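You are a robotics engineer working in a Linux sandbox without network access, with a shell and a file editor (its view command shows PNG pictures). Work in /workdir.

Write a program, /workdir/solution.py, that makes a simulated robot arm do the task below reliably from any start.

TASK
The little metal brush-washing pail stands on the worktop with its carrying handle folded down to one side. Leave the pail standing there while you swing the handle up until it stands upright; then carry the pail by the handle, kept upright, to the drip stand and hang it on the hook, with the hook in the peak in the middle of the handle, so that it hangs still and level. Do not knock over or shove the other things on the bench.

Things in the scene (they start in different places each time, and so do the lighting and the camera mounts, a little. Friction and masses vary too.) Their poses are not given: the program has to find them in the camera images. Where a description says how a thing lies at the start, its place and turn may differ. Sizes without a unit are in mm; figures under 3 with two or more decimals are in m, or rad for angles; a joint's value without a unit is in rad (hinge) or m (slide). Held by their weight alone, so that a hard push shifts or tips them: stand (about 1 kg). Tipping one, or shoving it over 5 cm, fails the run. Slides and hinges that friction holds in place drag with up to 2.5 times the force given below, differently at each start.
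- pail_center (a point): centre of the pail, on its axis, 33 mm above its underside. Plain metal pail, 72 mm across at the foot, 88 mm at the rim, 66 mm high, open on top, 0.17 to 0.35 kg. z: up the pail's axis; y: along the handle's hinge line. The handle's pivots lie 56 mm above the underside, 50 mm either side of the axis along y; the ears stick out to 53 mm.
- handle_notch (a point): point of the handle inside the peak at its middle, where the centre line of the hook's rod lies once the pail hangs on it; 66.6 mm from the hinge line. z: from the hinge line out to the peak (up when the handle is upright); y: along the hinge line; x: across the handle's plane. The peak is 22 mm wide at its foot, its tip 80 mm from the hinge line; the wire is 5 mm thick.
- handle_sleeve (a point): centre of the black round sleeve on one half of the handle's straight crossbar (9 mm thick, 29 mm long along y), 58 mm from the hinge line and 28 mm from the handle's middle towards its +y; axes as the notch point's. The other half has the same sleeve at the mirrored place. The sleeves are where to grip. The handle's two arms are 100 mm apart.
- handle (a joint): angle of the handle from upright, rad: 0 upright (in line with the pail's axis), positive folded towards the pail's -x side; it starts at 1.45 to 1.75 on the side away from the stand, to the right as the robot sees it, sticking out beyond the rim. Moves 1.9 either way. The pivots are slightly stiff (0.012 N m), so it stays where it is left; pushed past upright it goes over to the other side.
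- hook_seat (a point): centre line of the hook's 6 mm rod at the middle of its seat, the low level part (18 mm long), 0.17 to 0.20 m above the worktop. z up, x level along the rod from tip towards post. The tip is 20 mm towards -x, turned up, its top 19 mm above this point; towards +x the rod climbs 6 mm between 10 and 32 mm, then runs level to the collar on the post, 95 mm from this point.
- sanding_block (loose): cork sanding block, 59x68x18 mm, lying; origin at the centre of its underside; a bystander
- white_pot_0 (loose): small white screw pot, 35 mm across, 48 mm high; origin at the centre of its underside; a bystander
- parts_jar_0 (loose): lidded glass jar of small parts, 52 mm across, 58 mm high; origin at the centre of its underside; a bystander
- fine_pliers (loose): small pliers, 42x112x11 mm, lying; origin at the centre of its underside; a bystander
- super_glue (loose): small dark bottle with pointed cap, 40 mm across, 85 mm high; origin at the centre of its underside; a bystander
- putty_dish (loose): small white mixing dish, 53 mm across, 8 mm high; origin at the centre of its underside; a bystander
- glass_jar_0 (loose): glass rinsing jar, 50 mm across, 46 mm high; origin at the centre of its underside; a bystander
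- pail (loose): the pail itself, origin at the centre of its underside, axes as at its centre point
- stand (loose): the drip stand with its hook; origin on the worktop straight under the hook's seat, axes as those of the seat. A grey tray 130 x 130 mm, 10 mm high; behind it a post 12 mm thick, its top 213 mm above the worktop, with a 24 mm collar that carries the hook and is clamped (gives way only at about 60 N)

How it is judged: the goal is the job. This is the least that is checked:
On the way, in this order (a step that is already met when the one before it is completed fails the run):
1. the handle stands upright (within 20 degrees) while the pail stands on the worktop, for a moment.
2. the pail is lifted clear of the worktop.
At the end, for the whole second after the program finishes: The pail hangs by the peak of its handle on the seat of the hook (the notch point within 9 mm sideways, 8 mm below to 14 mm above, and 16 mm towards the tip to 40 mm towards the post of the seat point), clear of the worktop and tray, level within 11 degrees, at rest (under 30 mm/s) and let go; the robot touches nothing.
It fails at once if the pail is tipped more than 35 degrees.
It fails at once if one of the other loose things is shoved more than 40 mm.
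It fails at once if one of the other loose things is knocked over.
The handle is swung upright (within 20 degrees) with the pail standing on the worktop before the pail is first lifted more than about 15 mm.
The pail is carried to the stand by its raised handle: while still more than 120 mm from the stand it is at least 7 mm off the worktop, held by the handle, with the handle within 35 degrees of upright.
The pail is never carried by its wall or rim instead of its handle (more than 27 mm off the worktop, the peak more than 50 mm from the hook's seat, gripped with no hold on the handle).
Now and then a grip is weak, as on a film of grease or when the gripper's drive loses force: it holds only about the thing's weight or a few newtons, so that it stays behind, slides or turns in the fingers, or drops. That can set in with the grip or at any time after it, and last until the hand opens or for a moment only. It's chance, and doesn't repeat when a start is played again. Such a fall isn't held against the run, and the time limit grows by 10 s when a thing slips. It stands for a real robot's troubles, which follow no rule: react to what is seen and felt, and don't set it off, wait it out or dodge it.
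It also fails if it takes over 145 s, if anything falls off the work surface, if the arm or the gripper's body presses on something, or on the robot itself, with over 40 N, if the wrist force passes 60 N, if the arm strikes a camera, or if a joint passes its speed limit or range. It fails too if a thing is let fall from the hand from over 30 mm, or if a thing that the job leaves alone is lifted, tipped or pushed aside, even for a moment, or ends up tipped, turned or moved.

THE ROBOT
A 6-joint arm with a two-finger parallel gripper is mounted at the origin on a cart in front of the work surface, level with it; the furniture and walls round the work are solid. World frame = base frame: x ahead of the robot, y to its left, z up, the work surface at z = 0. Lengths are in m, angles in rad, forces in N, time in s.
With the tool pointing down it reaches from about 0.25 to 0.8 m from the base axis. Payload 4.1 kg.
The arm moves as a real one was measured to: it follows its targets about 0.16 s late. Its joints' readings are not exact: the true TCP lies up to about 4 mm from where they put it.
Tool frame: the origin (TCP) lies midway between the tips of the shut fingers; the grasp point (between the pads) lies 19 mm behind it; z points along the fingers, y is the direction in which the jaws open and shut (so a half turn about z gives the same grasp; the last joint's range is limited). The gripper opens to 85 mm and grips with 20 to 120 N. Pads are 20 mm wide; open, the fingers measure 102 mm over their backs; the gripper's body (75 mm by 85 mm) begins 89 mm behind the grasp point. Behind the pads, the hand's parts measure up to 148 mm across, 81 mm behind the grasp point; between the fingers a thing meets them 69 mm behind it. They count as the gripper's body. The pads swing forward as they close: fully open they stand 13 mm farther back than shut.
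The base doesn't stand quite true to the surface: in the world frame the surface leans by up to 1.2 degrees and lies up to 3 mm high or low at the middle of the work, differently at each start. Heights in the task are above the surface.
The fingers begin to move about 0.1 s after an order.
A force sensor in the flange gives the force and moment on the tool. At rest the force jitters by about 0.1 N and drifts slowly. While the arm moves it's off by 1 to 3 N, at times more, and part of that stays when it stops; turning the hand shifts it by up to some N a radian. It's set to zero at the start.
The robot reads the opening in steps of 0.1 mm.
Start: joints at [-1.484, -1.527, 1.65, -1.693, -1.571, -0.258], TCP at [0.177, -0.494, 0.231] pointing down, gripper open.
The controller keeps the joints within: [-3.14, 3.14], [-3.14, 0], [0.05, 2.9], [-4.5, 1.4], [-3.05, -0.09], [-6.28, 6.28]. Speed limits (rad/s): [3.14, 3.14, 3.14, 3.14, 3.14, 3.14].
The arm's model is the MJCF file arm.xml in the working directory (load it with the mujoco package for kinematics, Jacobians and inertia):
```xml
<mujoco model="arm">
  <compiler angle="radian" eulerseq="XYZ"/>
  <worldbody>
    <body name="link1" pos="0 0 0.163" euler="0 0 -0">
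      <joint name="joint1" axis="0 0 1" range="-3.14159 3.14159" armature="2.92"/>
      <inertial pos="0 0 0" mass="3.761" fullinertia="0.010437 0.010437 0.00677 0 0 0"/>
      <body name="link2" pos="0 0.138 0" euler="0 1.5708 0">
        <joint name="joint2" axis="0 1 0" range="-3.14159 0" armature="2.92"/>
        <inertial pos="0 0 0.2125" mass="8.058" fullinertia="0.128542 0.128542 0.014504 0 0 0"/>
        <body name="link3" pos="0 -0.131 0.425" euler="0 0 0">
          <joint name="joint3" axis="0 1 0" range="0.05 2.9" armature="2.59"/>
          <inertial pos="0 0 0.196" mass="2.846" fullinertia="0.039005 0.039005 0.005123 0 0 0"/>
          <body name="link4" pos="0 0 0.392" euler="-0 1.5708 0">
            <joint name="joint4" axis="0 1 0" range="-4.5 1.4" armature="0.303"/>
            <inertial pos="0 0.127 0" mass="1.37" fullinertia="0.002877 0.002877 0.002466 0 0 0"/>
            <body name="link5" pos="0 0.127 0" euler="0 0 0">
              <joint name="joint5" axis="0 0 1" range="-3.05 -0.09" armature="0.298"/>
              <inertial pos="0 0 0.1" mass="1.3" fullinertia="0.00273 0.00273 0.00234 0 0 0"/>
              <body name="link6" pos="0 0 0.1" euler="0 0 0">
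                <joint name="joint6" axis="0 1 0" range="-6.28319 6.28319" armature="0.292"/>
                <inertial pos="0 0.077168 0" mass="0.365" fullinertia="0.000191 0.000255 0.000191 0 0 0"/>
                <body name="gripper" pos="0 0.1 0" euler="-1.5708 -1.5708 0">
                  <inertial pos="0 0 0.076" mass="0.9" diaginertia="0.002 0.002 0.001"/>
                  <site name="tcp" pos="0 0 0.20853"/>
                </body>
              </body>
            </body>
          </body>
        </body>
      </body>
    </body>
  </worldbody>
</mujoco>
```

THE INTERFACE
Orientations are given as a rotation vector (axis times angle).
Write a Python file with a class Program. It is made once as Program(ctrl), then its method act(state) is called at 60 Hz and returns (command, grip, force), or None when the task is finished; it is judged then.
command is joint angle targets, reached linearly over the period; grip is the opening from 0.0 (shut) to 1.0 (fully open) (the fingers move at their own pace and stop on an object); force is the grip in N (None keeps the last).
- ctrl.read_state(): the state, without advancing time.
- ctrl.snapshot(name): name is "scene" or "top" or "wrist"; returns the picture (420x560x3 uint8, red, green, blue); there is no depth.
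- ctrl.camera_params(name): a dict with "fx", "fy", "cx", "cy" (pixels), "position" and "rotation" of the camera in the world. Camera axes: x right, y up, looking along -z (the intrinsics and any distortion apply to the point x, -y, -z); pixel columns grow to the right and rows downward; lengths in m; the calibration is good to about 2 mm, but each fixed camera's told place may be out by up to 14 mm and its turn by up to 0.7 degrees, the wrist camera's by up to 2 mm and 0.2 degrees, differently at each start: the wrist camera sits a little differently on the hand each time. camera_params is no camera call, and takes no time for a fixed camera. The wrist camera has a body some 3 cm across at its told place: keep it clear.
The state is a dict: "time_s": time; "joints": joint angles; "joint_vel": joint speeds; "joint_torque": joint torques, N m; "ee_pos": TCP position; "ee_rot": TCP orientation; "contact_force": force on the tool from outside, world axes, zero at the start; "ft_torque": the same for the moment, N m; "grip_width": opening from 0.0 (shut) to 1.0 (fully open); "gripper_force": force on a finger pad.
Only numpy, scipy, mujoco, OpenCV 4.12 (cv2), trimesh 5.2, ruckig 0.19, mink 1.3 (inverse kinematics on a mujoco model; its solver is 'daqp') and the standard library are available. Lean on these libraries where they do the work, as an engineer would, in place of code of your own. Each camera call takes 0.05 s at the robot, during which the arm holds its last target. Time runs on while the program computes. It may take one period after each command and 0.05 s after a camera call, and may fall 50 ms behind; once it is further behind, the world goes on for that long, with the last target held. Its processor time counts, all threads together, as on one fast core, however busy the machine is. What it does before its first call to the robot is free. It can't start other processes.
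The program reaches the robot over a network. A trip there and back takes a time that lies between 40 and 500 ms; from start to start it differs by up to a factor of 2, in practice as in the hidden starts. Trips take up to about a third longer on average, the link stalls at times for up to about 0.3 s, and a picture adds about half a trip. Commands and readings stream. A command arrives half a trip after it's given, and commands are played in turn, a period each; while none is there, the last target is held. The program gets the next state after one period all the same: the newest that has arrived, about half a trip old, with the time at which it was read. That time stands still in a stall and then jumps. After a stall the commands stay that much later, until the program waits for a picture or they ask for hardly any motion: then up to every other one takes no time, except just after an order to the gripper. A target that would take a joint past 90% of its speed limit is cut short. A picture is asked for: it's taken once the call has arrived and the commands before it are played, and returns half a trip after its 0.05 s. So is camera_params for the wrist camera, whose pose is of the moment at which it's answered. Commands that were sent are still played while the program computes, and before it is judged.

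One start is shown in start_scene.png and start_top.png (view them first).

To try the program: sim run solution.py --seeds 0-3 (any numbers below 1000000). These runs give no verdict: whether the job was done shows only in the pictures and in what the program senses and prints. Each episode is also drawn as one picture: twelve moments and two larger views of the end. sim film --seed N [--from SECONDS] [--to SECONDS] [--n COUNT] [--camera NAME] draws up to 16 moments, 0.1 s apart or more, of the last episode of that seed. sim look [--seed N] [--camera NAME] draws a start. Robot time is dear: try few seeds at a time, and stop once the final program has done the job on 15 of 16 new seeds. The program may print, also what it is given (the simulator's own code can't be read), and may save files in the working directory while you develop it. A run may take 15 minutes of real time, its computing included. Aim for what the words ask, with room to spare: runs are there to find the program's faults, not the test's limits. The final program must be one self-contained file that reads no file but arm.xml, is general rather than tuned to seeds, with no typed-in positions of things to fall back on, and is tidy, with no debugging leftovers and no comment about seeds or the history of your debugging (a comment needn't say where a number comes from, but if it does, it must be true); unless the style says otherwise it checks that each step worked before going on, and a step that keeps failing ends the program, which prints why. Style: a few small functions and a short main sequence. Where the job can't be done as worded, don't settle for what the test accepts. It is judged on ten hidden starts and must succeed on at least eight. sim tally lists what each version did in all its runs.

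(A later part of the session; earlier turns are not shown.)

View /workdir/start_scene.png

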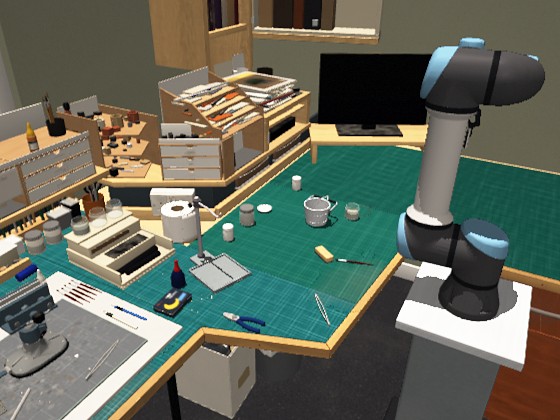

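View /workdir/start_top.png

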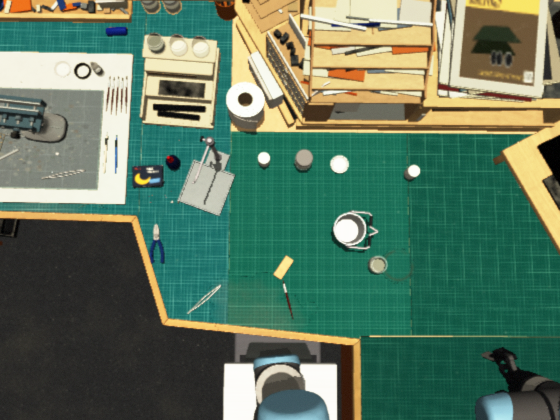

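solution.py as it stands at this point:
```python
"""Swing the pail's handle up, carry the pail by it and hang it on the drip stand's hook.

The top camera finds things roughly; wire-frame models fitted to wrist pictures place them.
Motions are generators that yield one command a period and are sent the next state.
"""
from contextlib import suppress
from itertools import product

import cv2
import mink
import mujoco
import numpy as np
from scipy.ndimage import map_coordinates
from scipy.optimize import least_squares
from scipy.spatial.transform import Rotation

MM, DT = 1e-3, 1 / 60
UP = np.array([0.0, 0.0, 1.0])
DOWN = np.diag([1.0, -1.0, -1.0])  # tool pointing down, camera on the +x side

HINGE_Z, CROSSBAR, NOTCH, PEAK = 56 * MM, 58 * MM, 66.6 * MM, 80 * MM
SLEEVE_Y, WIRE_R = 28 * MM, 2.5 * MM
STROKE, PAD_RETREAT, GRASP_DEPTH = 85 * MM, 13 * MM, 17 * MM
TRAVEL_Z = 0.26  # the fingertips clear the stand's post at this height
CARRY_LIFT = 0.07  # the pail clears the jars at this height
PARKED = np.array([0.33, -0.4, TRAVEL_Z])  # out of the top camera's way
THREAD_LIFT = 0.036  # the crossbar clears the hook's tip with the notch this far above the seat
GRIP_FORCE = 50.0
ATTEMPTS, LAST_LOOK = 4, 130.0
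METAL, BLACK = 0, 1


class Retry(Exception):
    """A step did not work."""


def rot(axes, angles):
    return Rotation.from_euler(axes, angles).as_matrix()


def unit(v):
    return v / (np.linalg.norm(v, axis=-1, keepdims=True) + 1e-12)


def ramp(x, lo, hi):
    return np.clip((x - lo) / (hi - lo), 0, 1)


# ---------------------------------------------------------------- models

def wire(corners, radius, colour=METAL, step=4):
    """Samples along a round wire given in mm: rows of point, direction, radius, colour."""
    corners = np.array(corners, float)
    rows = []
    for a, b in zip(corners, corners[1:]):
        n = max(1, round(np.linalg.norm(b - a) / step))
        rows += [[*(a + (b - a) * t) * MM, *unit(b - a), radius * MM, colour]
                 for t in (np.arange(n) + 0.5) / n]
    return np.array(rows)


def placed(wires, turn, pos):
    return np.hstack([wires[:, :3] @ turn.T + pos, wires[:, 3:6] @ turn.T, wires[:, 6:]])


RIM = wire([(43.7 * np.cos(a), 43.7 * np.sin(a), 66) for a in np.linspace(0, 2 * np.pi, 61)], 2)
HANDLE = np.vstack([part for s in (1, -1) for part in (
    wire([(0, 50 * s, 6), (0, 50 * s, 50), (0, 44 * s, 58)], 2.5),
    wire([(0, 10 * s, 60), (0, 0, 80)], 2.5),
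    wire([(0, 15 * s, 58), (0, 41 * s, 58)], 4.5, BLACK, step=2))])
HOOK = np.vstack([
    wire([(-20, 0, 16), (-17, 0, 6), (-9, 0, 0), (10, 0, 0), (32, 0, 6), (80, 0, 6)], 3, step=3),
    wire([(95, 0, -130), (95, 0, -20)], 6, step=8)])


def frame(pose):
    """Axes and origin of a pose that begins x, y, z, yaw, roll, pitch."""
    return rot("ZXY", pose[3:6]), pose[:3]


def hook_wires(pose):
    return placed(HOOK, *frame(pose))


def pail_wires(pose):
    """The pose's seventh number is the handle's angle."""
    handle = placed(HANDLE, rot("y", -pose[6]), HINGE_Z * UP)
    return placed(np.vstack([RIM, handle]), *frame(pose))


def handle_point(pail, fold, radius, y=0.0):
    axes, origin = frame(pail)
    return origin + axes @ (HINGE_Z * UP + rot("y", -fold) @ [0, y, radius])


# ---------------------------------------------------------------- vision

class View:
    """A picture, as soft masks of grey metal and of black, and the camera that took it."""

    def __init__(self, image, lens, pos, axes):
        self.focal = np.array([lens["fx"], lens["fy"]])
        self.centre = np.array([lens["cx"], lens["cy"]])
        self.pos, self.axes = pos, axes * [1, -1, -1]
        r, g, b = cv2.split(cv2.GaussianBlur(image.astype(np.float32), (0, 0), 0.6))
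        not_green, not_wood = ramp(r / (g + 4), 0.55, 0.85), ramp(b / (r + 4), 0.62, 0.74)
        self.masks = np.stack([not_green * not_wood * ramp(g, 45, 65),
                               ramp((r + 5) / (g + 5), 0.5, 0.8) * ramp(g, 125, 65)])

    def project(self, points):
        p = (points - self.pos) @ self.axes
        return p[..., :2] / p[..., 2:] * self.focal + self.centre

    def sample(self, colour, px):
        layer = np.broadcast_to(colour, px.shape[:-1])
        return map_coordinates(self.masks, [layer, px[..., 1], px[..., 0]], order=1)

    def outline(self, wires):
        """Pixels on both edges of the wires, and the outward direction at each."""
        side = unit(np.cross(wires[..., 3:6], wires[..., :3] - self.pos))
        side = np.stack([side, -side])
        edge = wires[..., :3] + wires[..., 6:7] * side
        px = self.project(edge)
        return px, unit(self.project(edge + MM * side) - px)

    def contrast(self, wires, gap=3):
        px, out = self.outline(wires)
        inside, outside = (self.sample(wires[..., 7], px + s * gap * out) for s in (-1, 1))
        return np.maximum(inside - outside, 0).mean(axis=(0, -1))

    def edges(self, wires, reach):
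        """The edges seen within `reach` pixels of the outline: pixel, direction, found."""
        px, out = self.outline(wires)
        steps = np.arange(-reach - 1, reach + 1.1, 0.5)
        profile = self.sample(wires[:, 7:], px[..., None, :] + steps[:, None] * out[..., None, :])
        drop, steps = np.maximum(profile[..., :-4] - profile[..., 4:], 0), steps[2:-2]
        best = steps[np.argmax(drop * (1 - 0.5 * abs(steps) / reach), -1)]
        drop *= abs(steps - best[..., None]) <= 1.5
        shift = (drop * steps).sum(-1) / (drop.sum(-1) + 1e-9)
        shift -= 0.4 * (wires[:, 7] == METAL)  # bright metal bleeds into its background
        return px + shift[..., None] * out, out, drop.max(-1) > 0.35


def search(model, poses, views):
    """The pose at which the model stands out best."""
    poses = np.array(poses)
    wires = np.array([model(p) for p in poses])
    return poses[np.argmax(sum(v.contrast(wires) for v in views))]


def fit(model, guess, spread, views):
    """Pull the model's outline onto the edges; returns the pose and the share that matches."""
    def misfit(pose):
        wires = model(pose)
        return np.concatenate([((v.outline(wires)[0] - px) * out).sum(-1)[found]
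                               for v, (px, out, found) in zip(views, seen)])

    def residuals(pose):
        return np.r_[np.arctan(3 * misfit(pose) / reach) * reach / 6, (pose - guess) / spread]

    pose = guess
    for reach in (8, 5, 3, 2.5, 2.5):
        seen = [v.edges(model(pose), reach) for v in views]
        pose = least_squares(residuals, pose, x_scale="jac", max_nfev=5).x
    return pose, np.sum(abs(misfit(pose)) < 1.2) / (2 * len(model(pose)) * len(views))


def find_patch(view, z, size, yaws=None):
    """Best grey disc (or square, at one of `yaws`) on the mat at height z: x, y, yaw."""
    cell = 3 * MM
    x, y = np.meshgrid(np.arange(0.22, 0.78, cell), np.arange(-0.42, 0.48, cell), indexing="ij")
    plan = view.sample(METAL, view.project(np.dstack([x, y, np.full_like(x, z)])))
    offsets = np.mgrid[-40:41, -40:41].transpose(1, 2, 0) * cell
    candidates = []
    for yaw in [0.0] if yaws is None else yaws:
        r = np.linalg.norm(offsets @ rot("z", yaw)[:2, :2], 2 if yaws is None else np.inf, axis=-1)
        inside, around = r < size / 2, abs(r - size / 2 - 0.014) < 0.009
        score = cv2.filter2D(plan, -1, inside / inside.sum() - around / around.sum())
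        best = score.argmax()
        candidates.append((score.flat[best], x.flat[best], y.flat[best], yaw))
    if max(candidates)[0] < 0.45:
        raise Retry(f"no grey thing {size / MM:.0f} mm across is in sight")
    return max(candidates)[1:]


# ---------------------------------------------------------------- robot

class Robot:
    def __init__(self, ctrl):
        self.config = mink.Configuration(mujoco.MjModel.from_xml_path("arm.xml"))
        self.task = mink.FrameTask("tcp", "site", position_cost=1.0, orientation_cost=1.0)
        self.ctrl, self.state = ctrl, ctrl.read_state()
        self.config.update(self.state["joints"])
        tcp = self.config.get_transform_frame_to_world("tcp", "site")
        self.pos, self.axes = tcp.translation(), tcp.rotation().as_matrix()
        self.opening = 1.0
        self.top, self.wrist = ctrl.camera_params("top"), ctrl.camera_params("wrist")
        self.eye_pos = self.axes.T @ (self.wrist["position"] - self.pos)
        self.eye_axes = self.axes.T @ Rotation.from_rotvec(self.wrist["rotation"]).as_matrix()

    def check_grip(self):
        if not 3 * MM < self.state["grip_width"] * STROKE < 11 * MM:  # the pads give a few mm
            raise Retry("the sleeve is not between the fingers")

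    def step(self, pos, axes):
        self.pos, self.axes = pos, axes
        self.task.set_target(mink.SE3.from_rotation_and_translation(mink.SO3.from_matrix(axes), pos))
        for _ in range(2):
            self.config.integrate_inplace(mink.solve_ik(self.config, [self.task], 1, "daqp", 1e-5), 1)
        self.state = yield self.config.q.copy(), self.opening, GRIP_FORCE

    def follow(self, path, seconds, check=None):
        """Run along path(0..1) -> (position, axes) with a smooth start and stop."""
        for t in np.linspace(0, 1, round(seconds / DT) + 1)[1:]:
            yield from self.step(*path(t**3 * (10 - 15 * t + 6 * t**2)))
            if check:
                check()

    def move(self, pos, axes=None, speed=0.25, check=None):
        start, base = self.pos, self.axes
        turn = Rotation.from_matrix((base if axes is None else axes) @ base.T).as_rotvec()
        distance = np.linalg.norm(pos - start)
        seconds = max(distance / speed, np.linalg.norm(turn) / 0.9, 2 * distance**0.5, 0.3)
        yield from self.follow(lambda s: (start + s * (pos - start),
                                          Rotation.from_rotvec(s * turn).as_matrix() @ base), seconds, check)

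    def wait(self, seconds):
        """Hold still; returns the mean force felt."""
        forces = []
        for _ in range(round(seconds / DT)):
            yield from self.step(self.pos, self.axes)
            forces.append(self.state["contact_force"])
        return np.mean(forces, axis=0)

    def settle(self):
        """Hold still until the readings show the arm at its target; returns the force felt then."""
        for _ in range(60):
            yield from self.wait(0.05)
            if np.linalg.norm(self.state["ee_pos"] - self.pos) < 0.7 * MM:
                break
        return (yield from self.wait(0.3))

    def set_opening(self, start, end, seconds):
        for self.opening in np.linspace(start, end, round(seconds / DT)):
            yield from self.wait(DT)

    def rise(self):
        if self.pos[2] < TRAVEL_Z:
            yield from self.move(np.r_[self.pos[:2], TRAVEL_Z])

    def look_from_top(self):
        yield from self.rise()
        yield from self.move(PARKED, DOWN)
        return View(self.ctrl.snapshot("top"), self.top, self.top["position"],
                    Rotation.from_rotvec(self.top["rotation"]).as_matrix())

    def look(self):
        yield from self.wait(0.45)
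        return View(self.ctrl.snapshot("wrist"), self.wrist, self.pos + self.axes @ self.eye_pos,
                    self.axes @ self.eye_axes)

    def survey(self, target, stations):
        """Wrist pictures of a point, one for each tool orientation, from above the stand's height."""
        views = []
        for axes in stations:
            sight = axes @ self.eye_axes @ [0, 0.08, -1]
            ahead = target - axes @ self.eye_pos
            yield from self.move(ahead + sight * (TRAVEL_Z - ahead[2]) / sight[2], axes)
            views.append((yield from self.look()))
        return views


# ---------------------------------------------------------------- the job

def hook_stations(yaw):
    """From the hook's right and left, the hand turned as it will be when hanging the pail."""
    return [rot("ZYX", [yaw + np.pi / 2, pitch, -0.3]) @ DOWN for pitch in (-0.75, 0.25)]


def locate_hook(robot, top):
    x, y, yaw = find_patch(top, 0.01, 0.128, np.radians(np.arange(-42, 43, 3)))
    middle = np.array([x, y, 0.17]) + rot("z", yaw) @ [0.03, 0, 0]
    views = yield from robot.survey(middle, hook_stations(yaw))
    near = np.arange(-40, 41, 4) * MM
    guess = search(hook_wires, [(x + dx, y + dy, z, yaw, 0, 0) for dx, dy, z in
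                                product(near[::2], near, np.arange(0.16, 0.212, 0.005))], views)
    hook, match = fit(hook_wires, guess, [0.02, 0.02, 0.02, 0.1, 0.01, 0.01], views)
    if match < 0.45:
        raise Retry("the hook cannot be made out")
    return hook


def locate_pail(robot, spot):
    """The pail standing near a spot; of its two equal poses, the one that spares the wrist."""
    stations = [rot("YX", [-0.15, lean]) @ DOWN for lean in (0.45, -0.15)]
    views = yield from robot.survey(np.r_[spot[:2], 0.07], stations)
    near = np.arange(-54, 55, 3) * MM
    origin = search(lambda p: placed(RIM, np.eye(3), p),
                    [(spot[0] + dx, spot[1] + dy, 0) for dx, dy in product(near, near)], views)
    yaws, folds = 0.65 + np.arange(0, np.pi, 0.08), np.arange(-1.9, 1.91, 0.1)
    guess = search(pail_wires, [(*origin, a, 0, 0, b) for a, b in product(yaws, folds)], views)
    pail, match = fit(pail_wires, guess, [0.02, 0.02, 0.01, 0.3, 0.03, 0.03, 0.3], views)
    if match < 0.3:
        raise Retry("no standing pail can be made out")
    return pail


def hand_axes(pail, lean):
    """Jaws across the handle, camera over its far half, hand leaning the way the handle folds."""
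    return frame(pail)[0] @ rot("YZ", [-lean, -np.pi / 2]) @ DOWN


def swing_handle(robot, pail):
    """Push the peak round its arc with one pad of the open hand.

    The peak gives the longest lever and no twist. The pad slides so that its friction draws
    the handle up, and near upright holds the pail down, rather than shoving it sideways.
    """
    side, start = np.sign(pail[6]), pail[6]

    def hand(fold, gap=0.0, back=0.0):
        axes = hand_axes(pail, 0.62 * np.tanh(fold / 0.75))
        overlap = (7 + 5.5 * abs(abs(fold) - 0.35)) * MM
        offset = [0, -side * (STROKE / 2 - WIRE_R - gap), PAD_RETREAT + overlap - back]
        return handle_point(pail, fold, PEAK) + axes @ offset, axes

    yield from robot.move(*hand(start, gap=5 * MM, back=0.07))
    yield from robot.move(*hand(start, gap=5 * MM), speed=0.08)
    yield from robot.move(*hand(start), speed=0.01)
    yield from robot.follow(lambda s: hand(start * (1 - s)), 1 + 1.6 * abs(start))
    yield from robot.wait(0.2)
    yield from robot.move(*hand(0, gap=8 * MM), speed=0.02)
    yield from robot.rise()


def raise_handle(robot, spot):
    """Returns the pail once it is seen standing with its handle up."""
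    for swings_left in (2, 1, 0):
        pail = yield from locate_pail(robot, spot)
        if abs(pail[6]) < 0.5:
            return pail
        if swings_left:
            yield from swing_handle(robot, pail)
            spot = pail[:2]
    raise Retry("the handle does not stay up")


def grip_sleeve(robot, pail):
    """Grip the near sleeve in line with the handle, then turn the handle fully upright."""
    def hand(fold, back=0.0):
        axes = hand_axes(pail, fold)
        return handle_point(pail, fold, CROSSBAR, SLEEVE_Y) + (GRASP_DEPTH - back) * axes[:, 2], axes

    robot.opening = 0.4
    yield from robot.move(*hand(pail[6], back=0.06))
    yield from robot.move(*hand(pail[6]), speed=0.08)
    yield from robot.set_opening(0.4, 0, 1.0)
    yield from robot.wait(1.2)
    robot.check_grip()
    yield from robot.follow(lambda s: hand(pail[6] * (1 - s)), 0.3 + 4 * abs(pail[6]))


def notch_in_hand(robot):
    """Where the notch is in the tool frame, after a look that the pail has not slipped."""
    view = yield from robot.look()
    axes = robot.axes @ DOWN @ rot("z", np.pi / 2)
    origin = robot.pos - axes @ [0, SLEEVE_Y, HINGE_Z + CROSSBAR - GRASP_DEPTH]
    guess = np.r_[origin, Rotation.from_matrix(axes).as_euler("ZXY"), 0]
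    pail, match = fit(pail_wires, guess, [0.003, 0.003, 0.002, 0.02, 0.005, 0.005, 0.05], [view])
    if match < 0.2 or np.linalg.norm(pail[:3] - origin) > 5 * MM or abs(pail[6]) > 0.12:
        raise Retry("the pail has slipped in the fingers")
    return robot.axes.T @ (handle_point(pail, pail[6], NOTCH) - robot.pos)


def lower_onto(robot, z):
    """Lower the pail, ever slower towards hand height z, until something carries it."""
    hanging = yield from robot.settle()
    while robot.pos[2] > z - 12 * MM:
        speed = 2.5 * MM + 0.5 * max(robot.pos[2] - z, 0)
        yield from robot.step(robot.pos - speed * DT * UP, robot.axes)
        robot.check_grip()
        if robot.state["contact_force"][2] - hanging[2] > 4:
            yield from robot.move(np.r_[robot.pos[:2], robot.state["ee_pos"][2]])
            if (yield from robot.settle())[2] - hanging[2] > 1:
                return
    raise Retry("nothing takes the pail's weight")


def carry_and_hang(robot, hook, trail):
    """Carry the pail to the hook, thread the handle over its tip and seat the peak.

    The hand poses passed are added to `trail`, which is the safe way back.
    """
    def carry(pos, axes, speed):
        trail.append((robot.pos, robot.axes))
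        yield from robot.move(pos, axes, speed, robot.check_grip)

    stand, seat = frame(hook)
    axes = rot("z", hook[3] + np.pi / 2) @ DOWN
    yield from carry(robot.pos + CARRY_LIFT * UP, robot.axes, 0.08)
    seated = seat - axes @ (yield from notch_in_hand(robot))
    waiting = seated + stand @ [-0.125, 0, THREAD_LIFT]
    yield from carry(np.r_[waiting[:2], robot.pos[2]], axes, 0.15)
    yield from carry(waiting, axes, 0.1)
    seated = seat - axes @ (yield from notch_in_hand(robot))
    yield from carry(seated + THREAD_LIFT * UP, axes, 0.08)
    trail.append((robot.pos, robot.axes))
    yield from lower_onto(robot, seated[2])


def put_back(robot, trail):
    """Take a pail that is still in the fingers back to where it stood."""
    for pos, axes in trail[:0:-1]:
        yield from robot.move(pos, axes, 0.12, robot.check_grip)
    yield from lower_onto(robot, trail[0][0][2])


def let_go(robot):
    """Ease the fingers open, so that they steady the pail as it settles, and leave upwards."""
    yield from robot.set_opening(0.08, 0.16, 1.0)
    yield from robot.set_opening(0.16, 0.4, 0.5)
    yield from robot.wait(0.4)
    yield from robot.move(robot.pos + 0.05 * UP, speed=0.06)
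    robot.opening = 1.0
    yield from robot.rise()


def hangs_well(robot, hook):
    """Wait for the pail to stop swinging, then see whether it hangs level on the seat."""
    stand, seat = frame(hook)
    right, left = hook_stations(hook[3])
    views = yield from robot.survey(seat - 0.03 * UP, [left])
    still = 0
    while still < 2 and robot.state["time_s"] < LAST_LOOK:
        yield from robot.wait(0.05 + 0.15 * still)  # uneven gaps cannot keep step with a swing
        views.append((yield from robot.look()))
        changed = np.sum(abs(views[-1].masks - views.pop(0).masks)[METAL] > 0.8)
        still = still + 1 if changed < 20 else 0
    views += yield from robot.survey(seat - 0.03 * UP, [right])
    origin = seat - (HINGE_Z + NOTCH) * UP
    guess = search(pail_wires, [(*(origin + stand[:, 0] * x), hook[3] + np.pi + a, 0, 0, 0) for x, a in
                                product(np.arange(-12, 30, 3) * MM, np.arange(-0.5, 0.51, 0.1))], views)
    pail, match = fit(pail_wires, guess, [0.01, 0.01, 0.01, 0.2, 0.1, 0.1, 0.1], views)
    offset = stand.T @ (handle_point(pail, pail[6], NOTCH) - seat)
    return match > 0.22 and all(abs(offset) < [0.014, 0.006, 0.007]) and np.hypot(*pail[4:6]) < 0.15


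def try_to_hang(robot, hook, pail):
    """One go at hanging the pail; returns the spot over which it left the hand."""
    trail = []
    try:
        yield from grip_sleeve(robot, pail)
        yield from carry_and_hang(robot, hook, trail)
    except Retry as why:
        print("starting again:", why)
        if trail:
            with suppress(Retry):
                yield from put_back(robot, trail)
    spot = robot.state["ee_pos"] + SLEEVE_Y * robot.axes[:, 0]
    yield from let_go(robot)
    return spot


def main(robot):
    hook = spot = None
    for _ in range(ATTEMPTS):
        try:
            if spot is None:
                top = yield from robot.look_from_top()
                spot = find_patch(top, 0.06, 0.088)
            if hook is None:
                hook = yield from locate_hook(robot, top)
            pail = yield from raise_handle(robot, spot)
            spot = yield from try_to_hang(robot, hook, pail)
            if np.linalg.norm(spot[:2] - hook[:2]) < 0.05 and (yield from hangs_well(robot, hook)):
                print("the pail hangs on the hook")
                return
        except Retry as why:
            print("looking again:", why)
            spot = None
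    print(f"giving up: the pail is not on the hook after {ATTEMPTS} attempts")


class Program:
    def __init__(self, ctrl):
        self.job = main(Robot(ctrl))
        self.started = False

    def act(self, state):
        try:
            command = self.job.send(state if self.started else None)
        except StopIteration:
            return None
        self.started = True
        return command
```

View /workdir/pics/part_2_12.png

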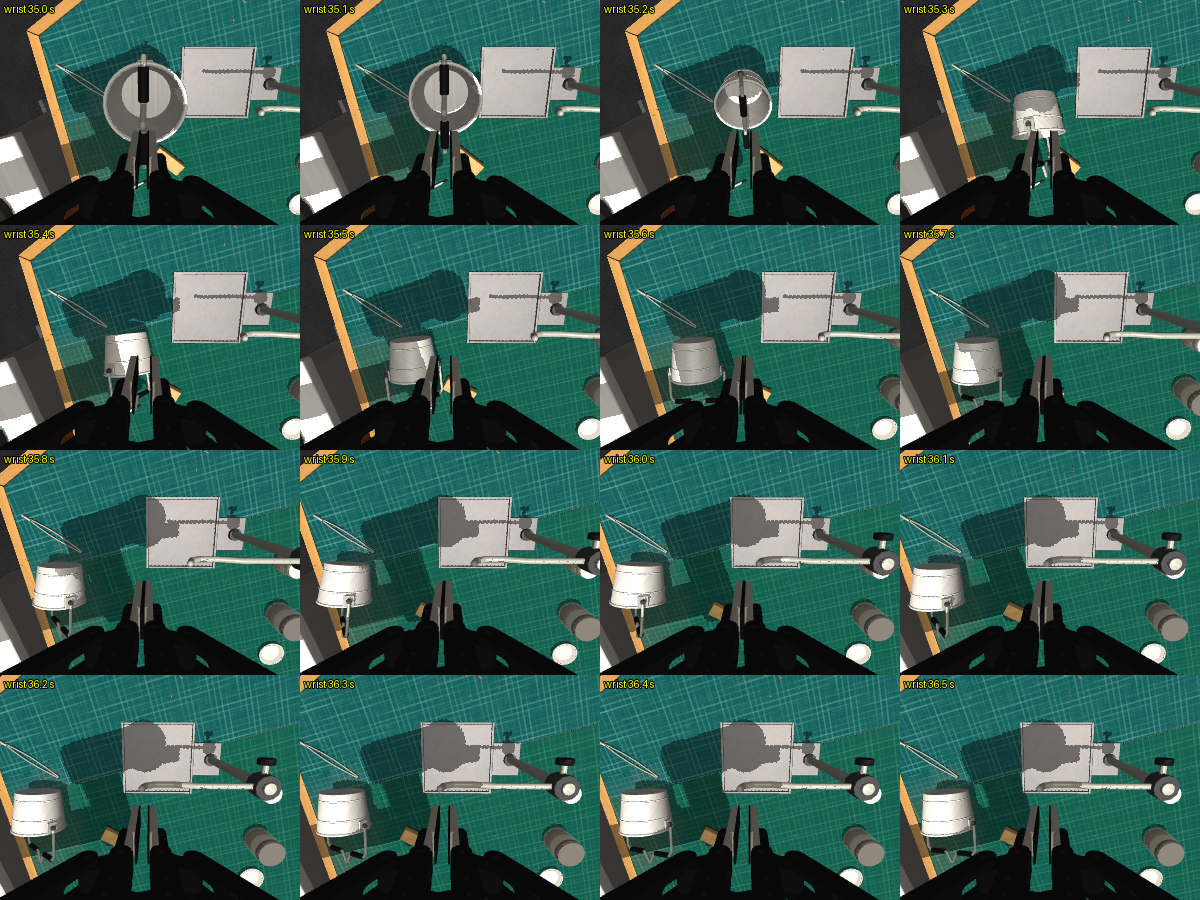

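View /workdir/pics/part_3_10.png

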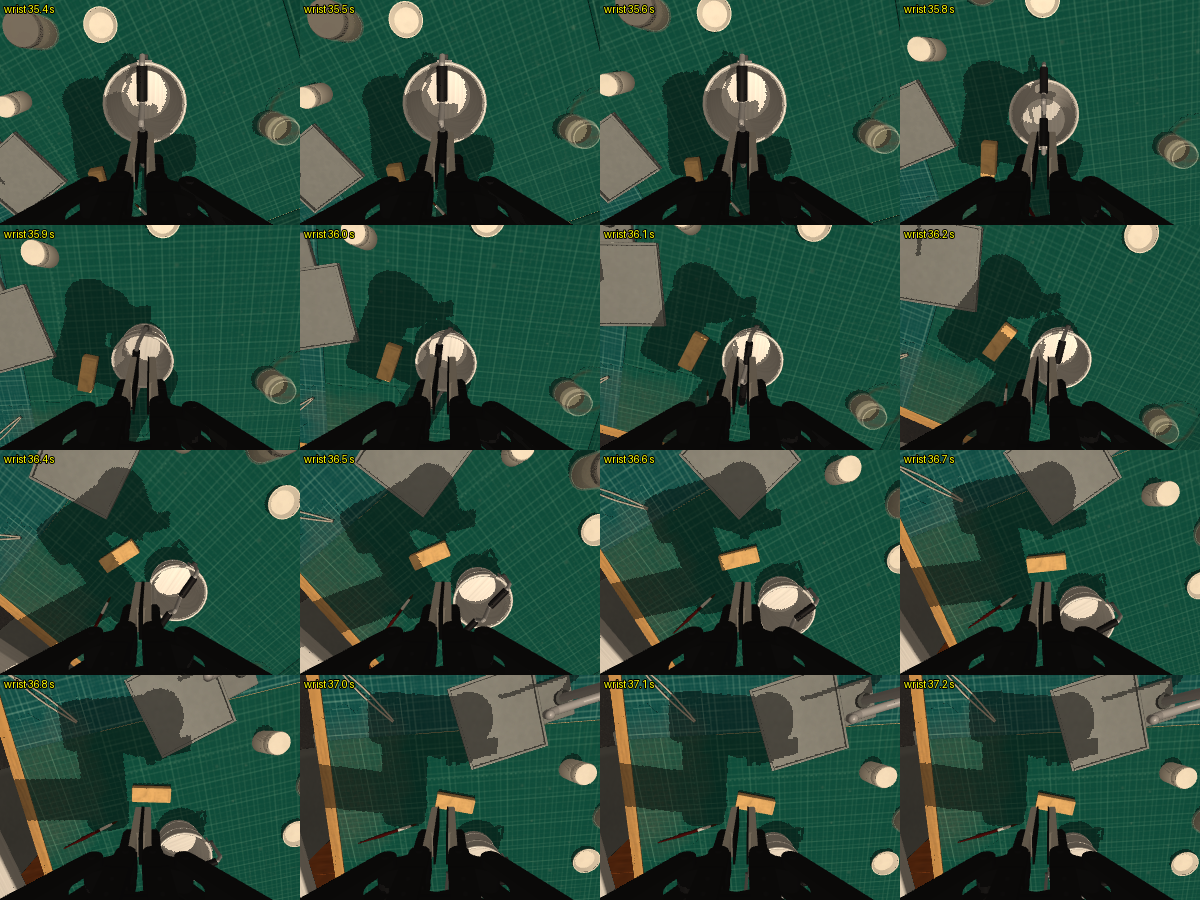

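```bash
cd /workdir; python - <<'E'
s=open('solution.py').read()
s=s.replace("CARRY_LIFT = 0.07  # the pail clears the jars at this height","LOW_LIFT, HIGH_LIFT = 0.032, 0.075  # carrying heights that clear the flat things, and the jars")
s=s.replace("from scipy.ndimage import map_coordinates","from scipy.ndimage import binary_opening, map_coordinates")
s=s.replace("from scipy.spatial.transform","from scipy.spatial.distance import cdist\nfrom scipy.spatial.transform")
s=s.replace("METAL, BLACK = 0, 1\n","""METAL, BLACK = 0, 1
CELL = 3 * MM
BENCH = np.mgrid[0.22:0.78:CELL, -0.42:0.48:CELL].transpose(1, 2, 0)  # the area that is searched
""")
s=s.replace('''    def outline(self, wires):''','''    def plan(self, colour, z):
        """A mask redrawn on the cells of BENCH, true for things at height z."""
        return self.sample(colour, self.project(np.insert(BENCH, 2, z, axis=-1)))

    def outline(self, wires):''')
a=s.index("def find_patch"); b=s.index("# ---------------------------------------------------------------- robot")
s=s[:a]+'''def find_patch(top, z, size, norm, yaws=(0.0,)):
    """The best grey disc (norm 2) or square (norm inf) at height z: x, y and yaw."""
    plan = top.plan(METAL, z)
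    offsets = np.mgrid[-40:41, -40:41].transpose(1, 2, 0) * CELL
    candidates = []
    for yaw in yaws:
        beyond = np.linalg.norm(offsets @ rot("z", yaw)[:2, :2], norm, axis=-1) - size / 2
        inside, around = beyond < 0, abs(beyond - 0.014) < 0.009
        score = cv2.filter2D(plan, -1, inside / inside.sum() - around / around.sum())
        candidates.append((score.max(), *BENCH.reshape(-1, 2)[score.argmax()], yaw))
    if max(candidates)[0] < 0.45:
        raise Retry(f"no grey thing {size / MM:.0f} mm across is in sight")
    return np.array(max(candidates)[1:])


def find_jars(top, spot, tray):
    """Bench cells covered by bulky grey or dark things other than the pail and the tray."""
    cells = BENCH[binary_opening(top.plan(METAL, 0.04) + top.plan(BLACK, 0.04) > 0.4, np.ones((6, 6)))]
    off_pail = np.linalg.norm(cells - spot[:2], axis=1) > 0.062
    off_tray = abs((cells - tray[:2]) @ rot("z", tray[2])[:2, :2]).max(axis=1) > 0.08
    return cells[off_pail & off_tray]


'''+s[b:]
s=s.replace('''    def check_grip(self):
        if not 3 * MM < self.state["grip_width"] * STROKE < 11 * MM:  # the pads give a few mm
            raise Retry("the sleeve is not between the fingers")
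''','''    def check_holding(self):
        if not 3 * MM < self.state["grip_width"] * STROKE < 11 * MM:  # the pads give a few mm
            raise Retry("the sleeve is not between the fingers")

    def check_firm(self):
        self.check_holding()
        if self.state["gripper_force"] < GRIP_FORCE / 3:
            raise Retry("the grip has gone weak")
''')
s=s.replace('''def locate_hook(robot, top):
    x, y, yaw = find_patch(top, 0.01, 0.128, np.radians(np.arange(-42, 43, 3)))
''','''def locate_hook(robot, x, y, yaw):
''')
s=s.replace('''    if match < 0.3:
        raise Retry("no standing pail can be made out")
''','''    if match < 0.37:
        raise Retry("no standing pail can be made out")
''')
s=s.replace('''    yield from robot.wait(1.2)
    robot.check_grip()''','''    yield from robot.wait(1.4)
    robot.check_firm()''')
a=s.index("def lower_onto"); b=s.index("def let_go")
s=s[:a]+'''def lower_onto(robot, z):
    """Lower the pail, ever slower towards hand height z, until something carries it."""
    hanging = yield from robot.settle()
    too_low = False
    while not too_low:
        speed = 2.5 * MM + 0.5 * max(robot.pos[2] - z, 0)
        yield from robot.step(robot.pos - speed * DT * UP, robot.axes)
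        robot.check_holding()
        too_low = robot.pos[2] < z - 12 * MM
        if too_low or robot.state["contact_force"][2] - hanging[2] > 4:
            yield from robot.move(np.r_[robot.pos[:2], robot.state["ee_pos"][2]])
            if (yield from robot.settle())[2] - hanging[2] > 1:
                return
    raise Retry("nothing takes the pail's weight")


def carry_and_hang(robot, hook, jars, way_back):
    """Carry the pail to the hook, thread the handle over its tip and seat the peak.

    It travels low, since a pail that slips from high up topples. `way_back` collects the hand
    poses that lead back to a place where it can be set down.
    """
    stand, seat = frame(hook)
    axes = rot("z", hook[3] + np.pi / 2) @ DOWN
    front = seat - 0.125 * stand[:, 0]
    route = np.linspace(robot.pos + SLEEVE_Y * robot.axes[:, 0], front)[:, :2]
    blocked = np.any(cdist(route, jars) < 0.062)
    yield from robot.move(robot.pos + (HIGH_LIFT if blocked else LOW_LIFT) * UP,
                          speed=0.06, check=robot.check_firm)
    front -= axes @ (yield from notch_in_hand(robot))
    if blocked:
        way_back.append((robot.pos, robot.axes))
    yield from robot.move(np.r_[front[:2], robot.pos[2]], axes, 0.11, robot.check_firm)
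    seated = seat - axes @ (yield from notch_in_hand(robot))
    way_back.append((robot.pos, axes))
    for short in (0.045, 0.0):
        yield from robot.move(seated + stand @ [-short, 0, THREAD_LIFT], axes, 0.1, robot.check_holding)
        way_back.append((robot.pos, axes))
    yield from lower_onto(robot, seated[2])


'''+s[b:]
a=s.index("def try_to_hang"); b=s.index("class Program")
s=s[:a]+'''def try_to_hang(robot, hook, jars, pail):
    """One go at hanging the pail, which is set down if that fails; returns where it left the hand."""
    if np.linalg.norm(pail[:2] - hook[:2]) < 0.085:
        raise Retry("the pail stands under the hook, where the hand does not fit")
    way_back = []
    try:
        yield from grip_sleeve(robot, pail)
        yield from carry_and_hang(robot, hook, jars, way_back)
    except Retry as why:
        print("starting again:", why)
        standing = pail[2] + HINGE_Z + CROSSBAR - GRASP_DEPTH
        with suppress(Retry):
            for pos, axes in reversed(way_back):
                yield from robot.move(pos, axes, 0.1, robot.check_holding)
            robot.check_holding()
            if robot.pos[2] > standing + 2 * MM:
                yield from lower_onto(robot, standing)
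    spot = robot.state["ee_pos"] + SLEEVE_Y * robot.axes[:, 0]
    yield from let_go(robot)
    return spot


def main(robot):
    hook = spot = None
    for _ in range(ATTEMPTS):
        try:
            if spot is None:
                top = yield from robot.look_from_top()
                spot = find_patch(top, 0.06, 0.088, 2)
            if hook is None:
                tray = find_patch(top, 0.01, 0.128, np.inf, np.radians(np.arange(-42, 43, 3)))
                hook = yield from locate_hook(robot, *tray)
                jars = find_jars(top, spot, tray) + hook[:2] - tray[:2]
            pail = yield from raise_handle(robot, spot)
            spot = yield from try_to_hang(robot, hook, jars, pail)
            if np.linalg.norm(spot[:2] - hook[:2]) < 0.05 and (yield from hangs_well(robot, hook)):
                print("the pail hangs on the hook")
                return
        except Retry as why:
            print("looking again:", why)
            spot = None
    print(f"giving up: the pail does not hang well after {ATTEMPTS} attempts")


'''+s[b:]
open('solution.py','w').write(s)
E
for s in $(seq 16 27); do sim look --seed $s --camera top; done > /dev/null; ls pics | grep look | wc -l
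cat > dev/t7.py <<'E'
import sys,glob; sys.path.insert(0,'.')
from solution import *
P={'fx': 491.8, 'fy': 491.8, 'cx': 277.18, 'cy': 207.3}
O=[]
for f in sorted(glob.glob('pics/look_*'),key=lambda f:int(f[10:-4])):
    if f[10:-4] in('4','5'): continue
    im=cv2.imread(f); top=View(im[...,::-1],P,np.array([0.449, 0.015, 1.448]),Rotation.from_rotvec([ 0.0956, -0.0804, -1.5726]).as_matrix())
    spot=find_patch(top,.06,.088,2); tray=find_patch(top, 0.01, 0.128, np.inf, np.radians(np.arange(-42, 43, 3))); J=find_jars(top,spot,tray)
    route=np.linspace(spot[:2],tray[:2]-.125*rot('z',tray[2])[:2,0]); d=cdist(route,J).min()
    for p in top.project(np.insert(J,2,.04,axis=1)).round().astype(int): im[p[1],p[0]]=(255,0,255)
    for p in top.project(np.insert(route,2,.04,axis=1)).round().astype(int): im[p[1],p[0]]=(0,0,255)
    im=im[100:330,120:440].copy(); cv2.putText(im,'%.0f %.0f'%(d*1e3,np.linalg.norm(spot[:2]-tray[:2])*1e3),(5,220),0,.6,(0,255,255),2); O.append(im)
while len(O)%6: O.append(O[0]*0)
cv2.imwrite('m.png',np.vstack([np.hstack(O[k:k+6]) for k in range(0,len(O),6)]))
E
python dev/t7.py
```

View /workdir/m.png

```text
29
```

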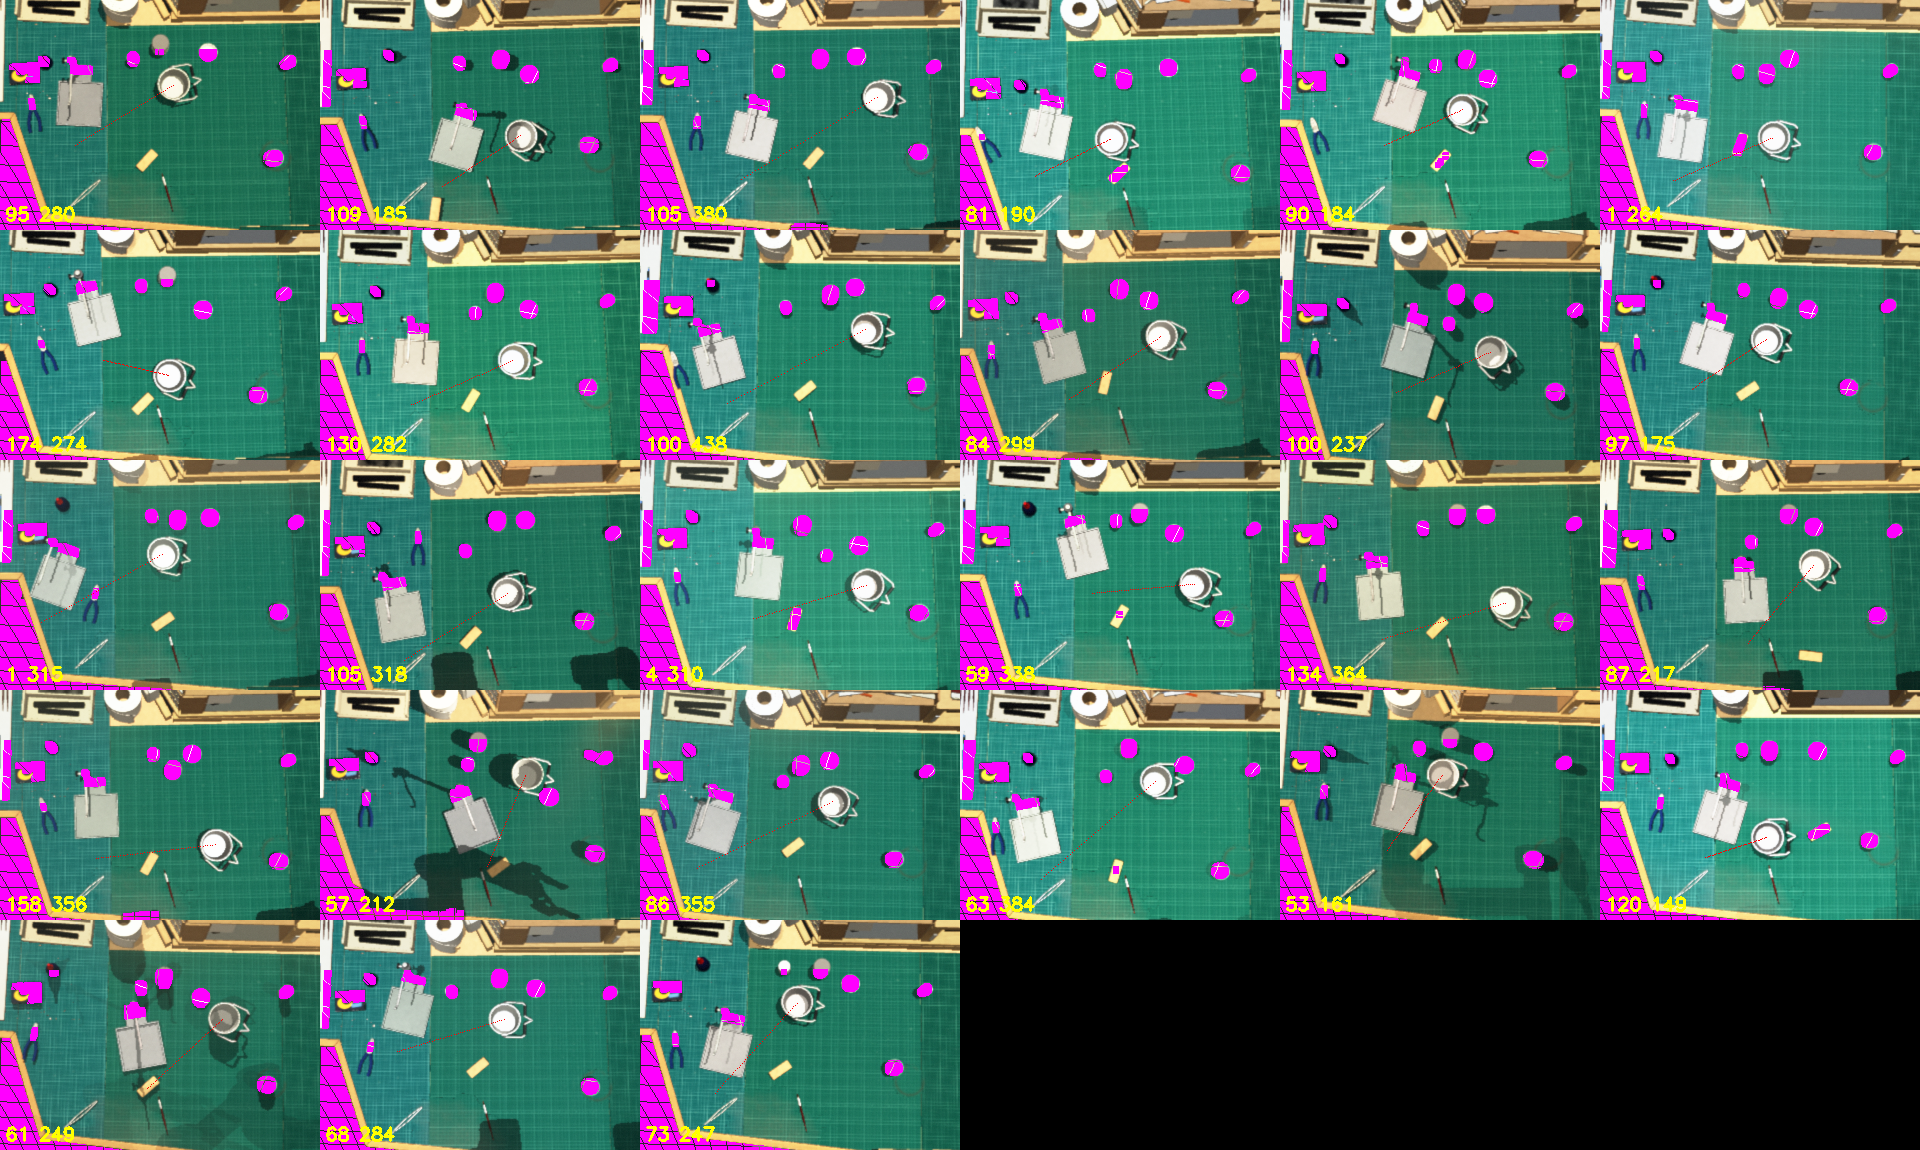

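```bash
cd /workdir; python - <<'E'
s=open('solution.py').read()
a=s.index("    def move("); b=s.index("    def wait(")
s=s[:a]+'''    def path_to(self, pos, axes, corner=None):
        """A path from here, straight or bent towards a corner, that turns the hand on the way."""
        start, base = self.pos, self.axes
        turn = Rotation.from_matrix(axes @ base.T).as_rotvec()
        bend = 0 if corner is None else 2 * corner - start - pos
        return lambda s: (start + s * (pos - start) + s * (1 - s) * bend,
                          Rotation.from_rotvec(s * turn).as_matrix() @ base)

    def move(self, pos, axes=None, corner=None, speed=0.25, check=None):
        axes = self.axes if axes is None else axes
        distance = np.linalg.norm(pos - self.pos)
        angle = Rotation.from_matrix(axes @ self.axes.T).magnitude()
        seconds = max(distance / speed, angle / 0.8, 2 * distance**0.5, 0.3)
        yield from self.follow(self.path_to(pos, axes, corner), seconds, check)

'''+s[b:]
a=s.index("def swing_handle"); b=s.index("def raise_handle")
s=s[:a]+'''def swing_handle(robot, pail):
    """Push the peak round its arc with one pad of the open hand, to a little short of upright.

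    The peak gives the longest lever and no twist. The pad slides outwards as it goes, so that
    its friction draws the handle up rather than shoving the pail sideways.
    """
    side = np.sign(pail[6])
    start, end = pail[6], 0.22 * side

    def hand(fold, gap=0.0, back=0.0):
        axes = hand_axes(pail, 0.62 * np.tanh(fold / 0.75))
        overlap = (6 + 5 * abs(fold)) * MM
        offset = [0, -side * (STROKE / 2 - WIRE_R - gap), PAD_RETREAT + overlap - back]
        return handle_point(pail, fold, PEAK) + axes @ offset, axes

    yield from robot.move(*hand(start, gap=5 * MM, back=0.07))
    yield from robot.move(*hand(start, gap=5 * MM), speed=0.08)
    yield from robot.move(*hand(start), speed=0.01)
    yield from robot.follow(lambda s: hand(start + s * (end - start)), 1 + 1.8 * abs(end - start))
    yield from robot.wait(0.2)
    yield from robot.move(*hand(end, gap=8 * MM), speed=0.02)
    yield from robot.rise()


'''+s[b:]
a=s.index("    front = seat - 0.125"); b=s.index("    yield from lower_onto(robot, seated[2])")
s=s[:a]+'''    front = seat + stand @ [-0.125, -SLEEVE_Y, 0]
    corner = front + stand @ [-0.02, np.clip((robot.pos - front) @ stand[:, 1], -0.13, 0.13), 0]
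    route = map(robot.path_to(front, axes, corner), np.linspace(0, 1))
    blocked = np.any(cdist([(p + SLEEVE_Y * a[:, 0])[:2] for p, a in route], jars) < 0.055)
    front[2] = corner[2] = robot.pos[2] + (HIGH_LIFT if blocked else LOW_LIFT)

    yield from robot.move(np.r_[robot.pos[:2], front[2]], speed=0.06, check=robot.check_firm)
    yield from notch_in_hand(robot)
    if blocked:
        way_back.append((robot.pos, robot.axes, corner))
    yield from robot.move(front, axes, corner, speed=0.1, check=robot.check_firm)
    seated = seat - axes @ (yield from notch_in_hand(robot))
    way_back.append((front, axes))
    for short in (0.045, 0.0):
        yield from robot.move(seated + stand @ [-short, 0, THREAD_LIFT], speed=0.1, check=robot.check_holding)
        way_back.append((robot.pos, axes))
'''+s[b:]
s=s.replace('''            for pos, axes in reversed(way_back):
                yield from robot.move(pos, axes, 0.1, robot.check_holding)
            robot.check_holding()
''','''            robot.check_holding()
            for waypoint in reversed(way_back):
                yield from robot.move(*waypoint, speed=0.1, check=robot.check_holding)
''')
s=s.replace("0.3 + 4 * abs(pail[6]))","0.3 + 4 * abs(pail[6]))\n    yield from robot.wait(0.3)")
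s=s.replace('''    """Carry the pail to the hook, thread''','''    """Carry the pail round to the hook, thread''')
open('solution.py','w').write(s)
E
cat solution.py dev/wrap.py > dbg.py; sim run dbg.py --seeds 23-24
mk(){ (cat solution.py dev/wrap.py; echo "AFTER,NTH,DELAY,DUR,OPEN=$2"; cat dev/inject.py) > $1; }
mk inj_a.py "'notch_in_hand',0,1.7,9,8.55"
sim run inj_a.py --seeds 21
```

```text
seed 23: ran (54.96 s, 1.49 s of it while the program computed)
  peaks (forces smoothed over 0.04 s; joint_speed as a share of its limit): {'wrist_N': 4.57, 'joint_speed': 0.57}
  printed:
    7.44 fit hook_wires [551.  112.7 183.8] [-0.193 -0.012 -0.009] match 0.85 d [-2.  -0.3 -1.2]
    12.57 fit pail_wires [646.9 -20.5   2.4] [1.237 0.005 0.007 1.671] match 0.62 d [-2.1  0.5  2.4]
    24.06 fit pail_wires [648.4 -18.9   1.1] [ 1.251 -0.008  0.     0.247] match 0.50 d [1.5 1.6 1.1]
    31.69 fit pail_wires [648.3 -18.4  34.1] [ 1.242 -0.007 -0.     0.012] match 0.38 d [-0.1  0.5  1. ]
    31.69 notch_in_hand [ 27.8   0.4 -26.6]
    35.11 fit pail_wires [427.9 136.5  34.3] [ 2.939  0.001 -0.     0.007] match 0.34 d [-0.4 -0.1  1.4]
    35.11 notch_in_hand [ 28.   0. -27.]
    52.78 fit pail_wires [552.6 110.   60. ] [2.943 0.021 0.027 0.025] match 0.42 d [ 1.6 -2.6 -1.2]
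    the pail hangs on the hook
    data/r_4150_303.pkl swing_handle@12.6 grip_sleeve@24.1 lower_onto@37.2 let_go@43.9 hangs_well@47.1 min q3 1.26
seed 24: ran (53.63 s, 1.9 s of it while the program computed)
  peaks (forces smoothed over 0.04 s; joint_speed as a share of its limit): {'wrist_N': 4.56, 'joint_speed': 0.59}
  printed:
    7.27 fit hook_wires [523.5 136.1 195.7] [-0.277 -0.     0.   ] match 0.92 d [ 1.5 -0.9  0.7]
    12.03 fit pail_wires [467.6  -0.2  -1.4] [ 1.636 -0.011 -0.012  1.684] match 0.68 d [ 1.6 -0.2 -1.4]
    23.29 fit pail_wires [467.1  -0.2  -1.7] [ 1.635 -0.006 -0.016  0.195] match 0.54 d [-0.5  3.1 -1.7]
    30.93 fit pail_wires [466.3  -0.   29. ] [ 1.627 -0.005 -0.015 -0.025] match 0.39 d [-0.8  0.1 -1.3]
    30.93 notch_in_hand [ 27.3  -1.9 -24.3]
    33.4 fit pail_wires [402.9 169.6  28.9] [ 2.865  0.     0.    -0.025] match 0.33 d [-0.4 -0.7 -1.2]
    33.4 notch_in_hand [ 27.3  -1.9 -24.4]
    51.68 fit pail_wires [525.7 135.8  71.2] [ 2.867  0.007  0.01  -0.014] match 0.33 d [ 2.2 -0.3 -1.9]
    the pail hangs on the hook
    data/r_4199_17.pkl swing_handle@12.0 grip_sleeve@23.3 lower_onto@35.5 let_go@43.2 hangs_well@46.4 min q3 1.58
seed 23 drawn, picture: /workdir/pics/film_21_23.png
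seed 24 drawn, picture: /workdir/pics/film_21_24.png
2 run
seed 21: ran (81.6 s, 3.17 s of it while the program computed)
  peaks (forces smoothed over 0.04 s; joint_speed as a share of its limit): {'wrist_N': 18.27, 'joint_speed': 0.63}
  printed:
    8.07 fit hook_wires [525.7 252.  189.2] [-0.263 -0.013  0.009] match 0.85 d [-1.3  0.  -0.8]
    13.38 fit pail_wires [ 600.5 -104.1    0.9] [1.095 0.008 0.013 1.729] match 0.67 d [-0.5 -2.1  0.9]
    25.65 fit pail_wires [ 600.9 -102.5    0.2] [1.088 0.009 0.004 0.23 ] match 0.52 d [0.3 1.6 0.2]
    33.09 fit pail_wires [ 600.2 -102.3   32.1] [1.084 0.01  0.004 0.001] match 0.36 d [-0.7  0.2 -0. ]
    33.09 notch_in_hand [ 27.4   0.2 -25.5]
    34.91 INJECT [ 0.4985 -0.0067  0.1294]
    35.4 carry_and_hang RETRY the grip has gone weak
    starting again: the grip has gone weak
    51.98 fit pail_wires [461.8  79.2   2.1] [1.798 0.013 0.001 0.023] match 0.52 d [-0.5 -0.6  2.1]
    58.56 fit pail_wires [461.5  79.8  33.8] [1.792 0.014 0.001 0.011] match 0.36 d [-0.3  0.6 -0.3]
    58.56 notch_in_hand [ 27.9   0.1 -25.3]
    61.47 fit pail_wires [404.3 284.3  34.2] [ 2.873  0.001 -0.     0.011] match 0.36 d [-0.7 -0.2 -0.3]
    61.47 notch_in_hand [ 27.7   0.1 -25.3]
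    79.48 fit pail_wires [526.  250.8  64.6] [2.877 0.019 0.008 0.021] match 0.33 d [ 0.3 -1.3 -2. ]
    the pail hangs on the hook
    data/r_4683_229.pkl swing_handle@13.4 grip_sleeve@25.6 lower_onto@35.4 let_go@45.7 grip_sleeve@52.0 lower_onto@63.5 let_go@70.8 hangs_well@74.0 min q3 1.33
seed 21 drawn, picture: /workdir/pics/film_22_21.png
1 run
```

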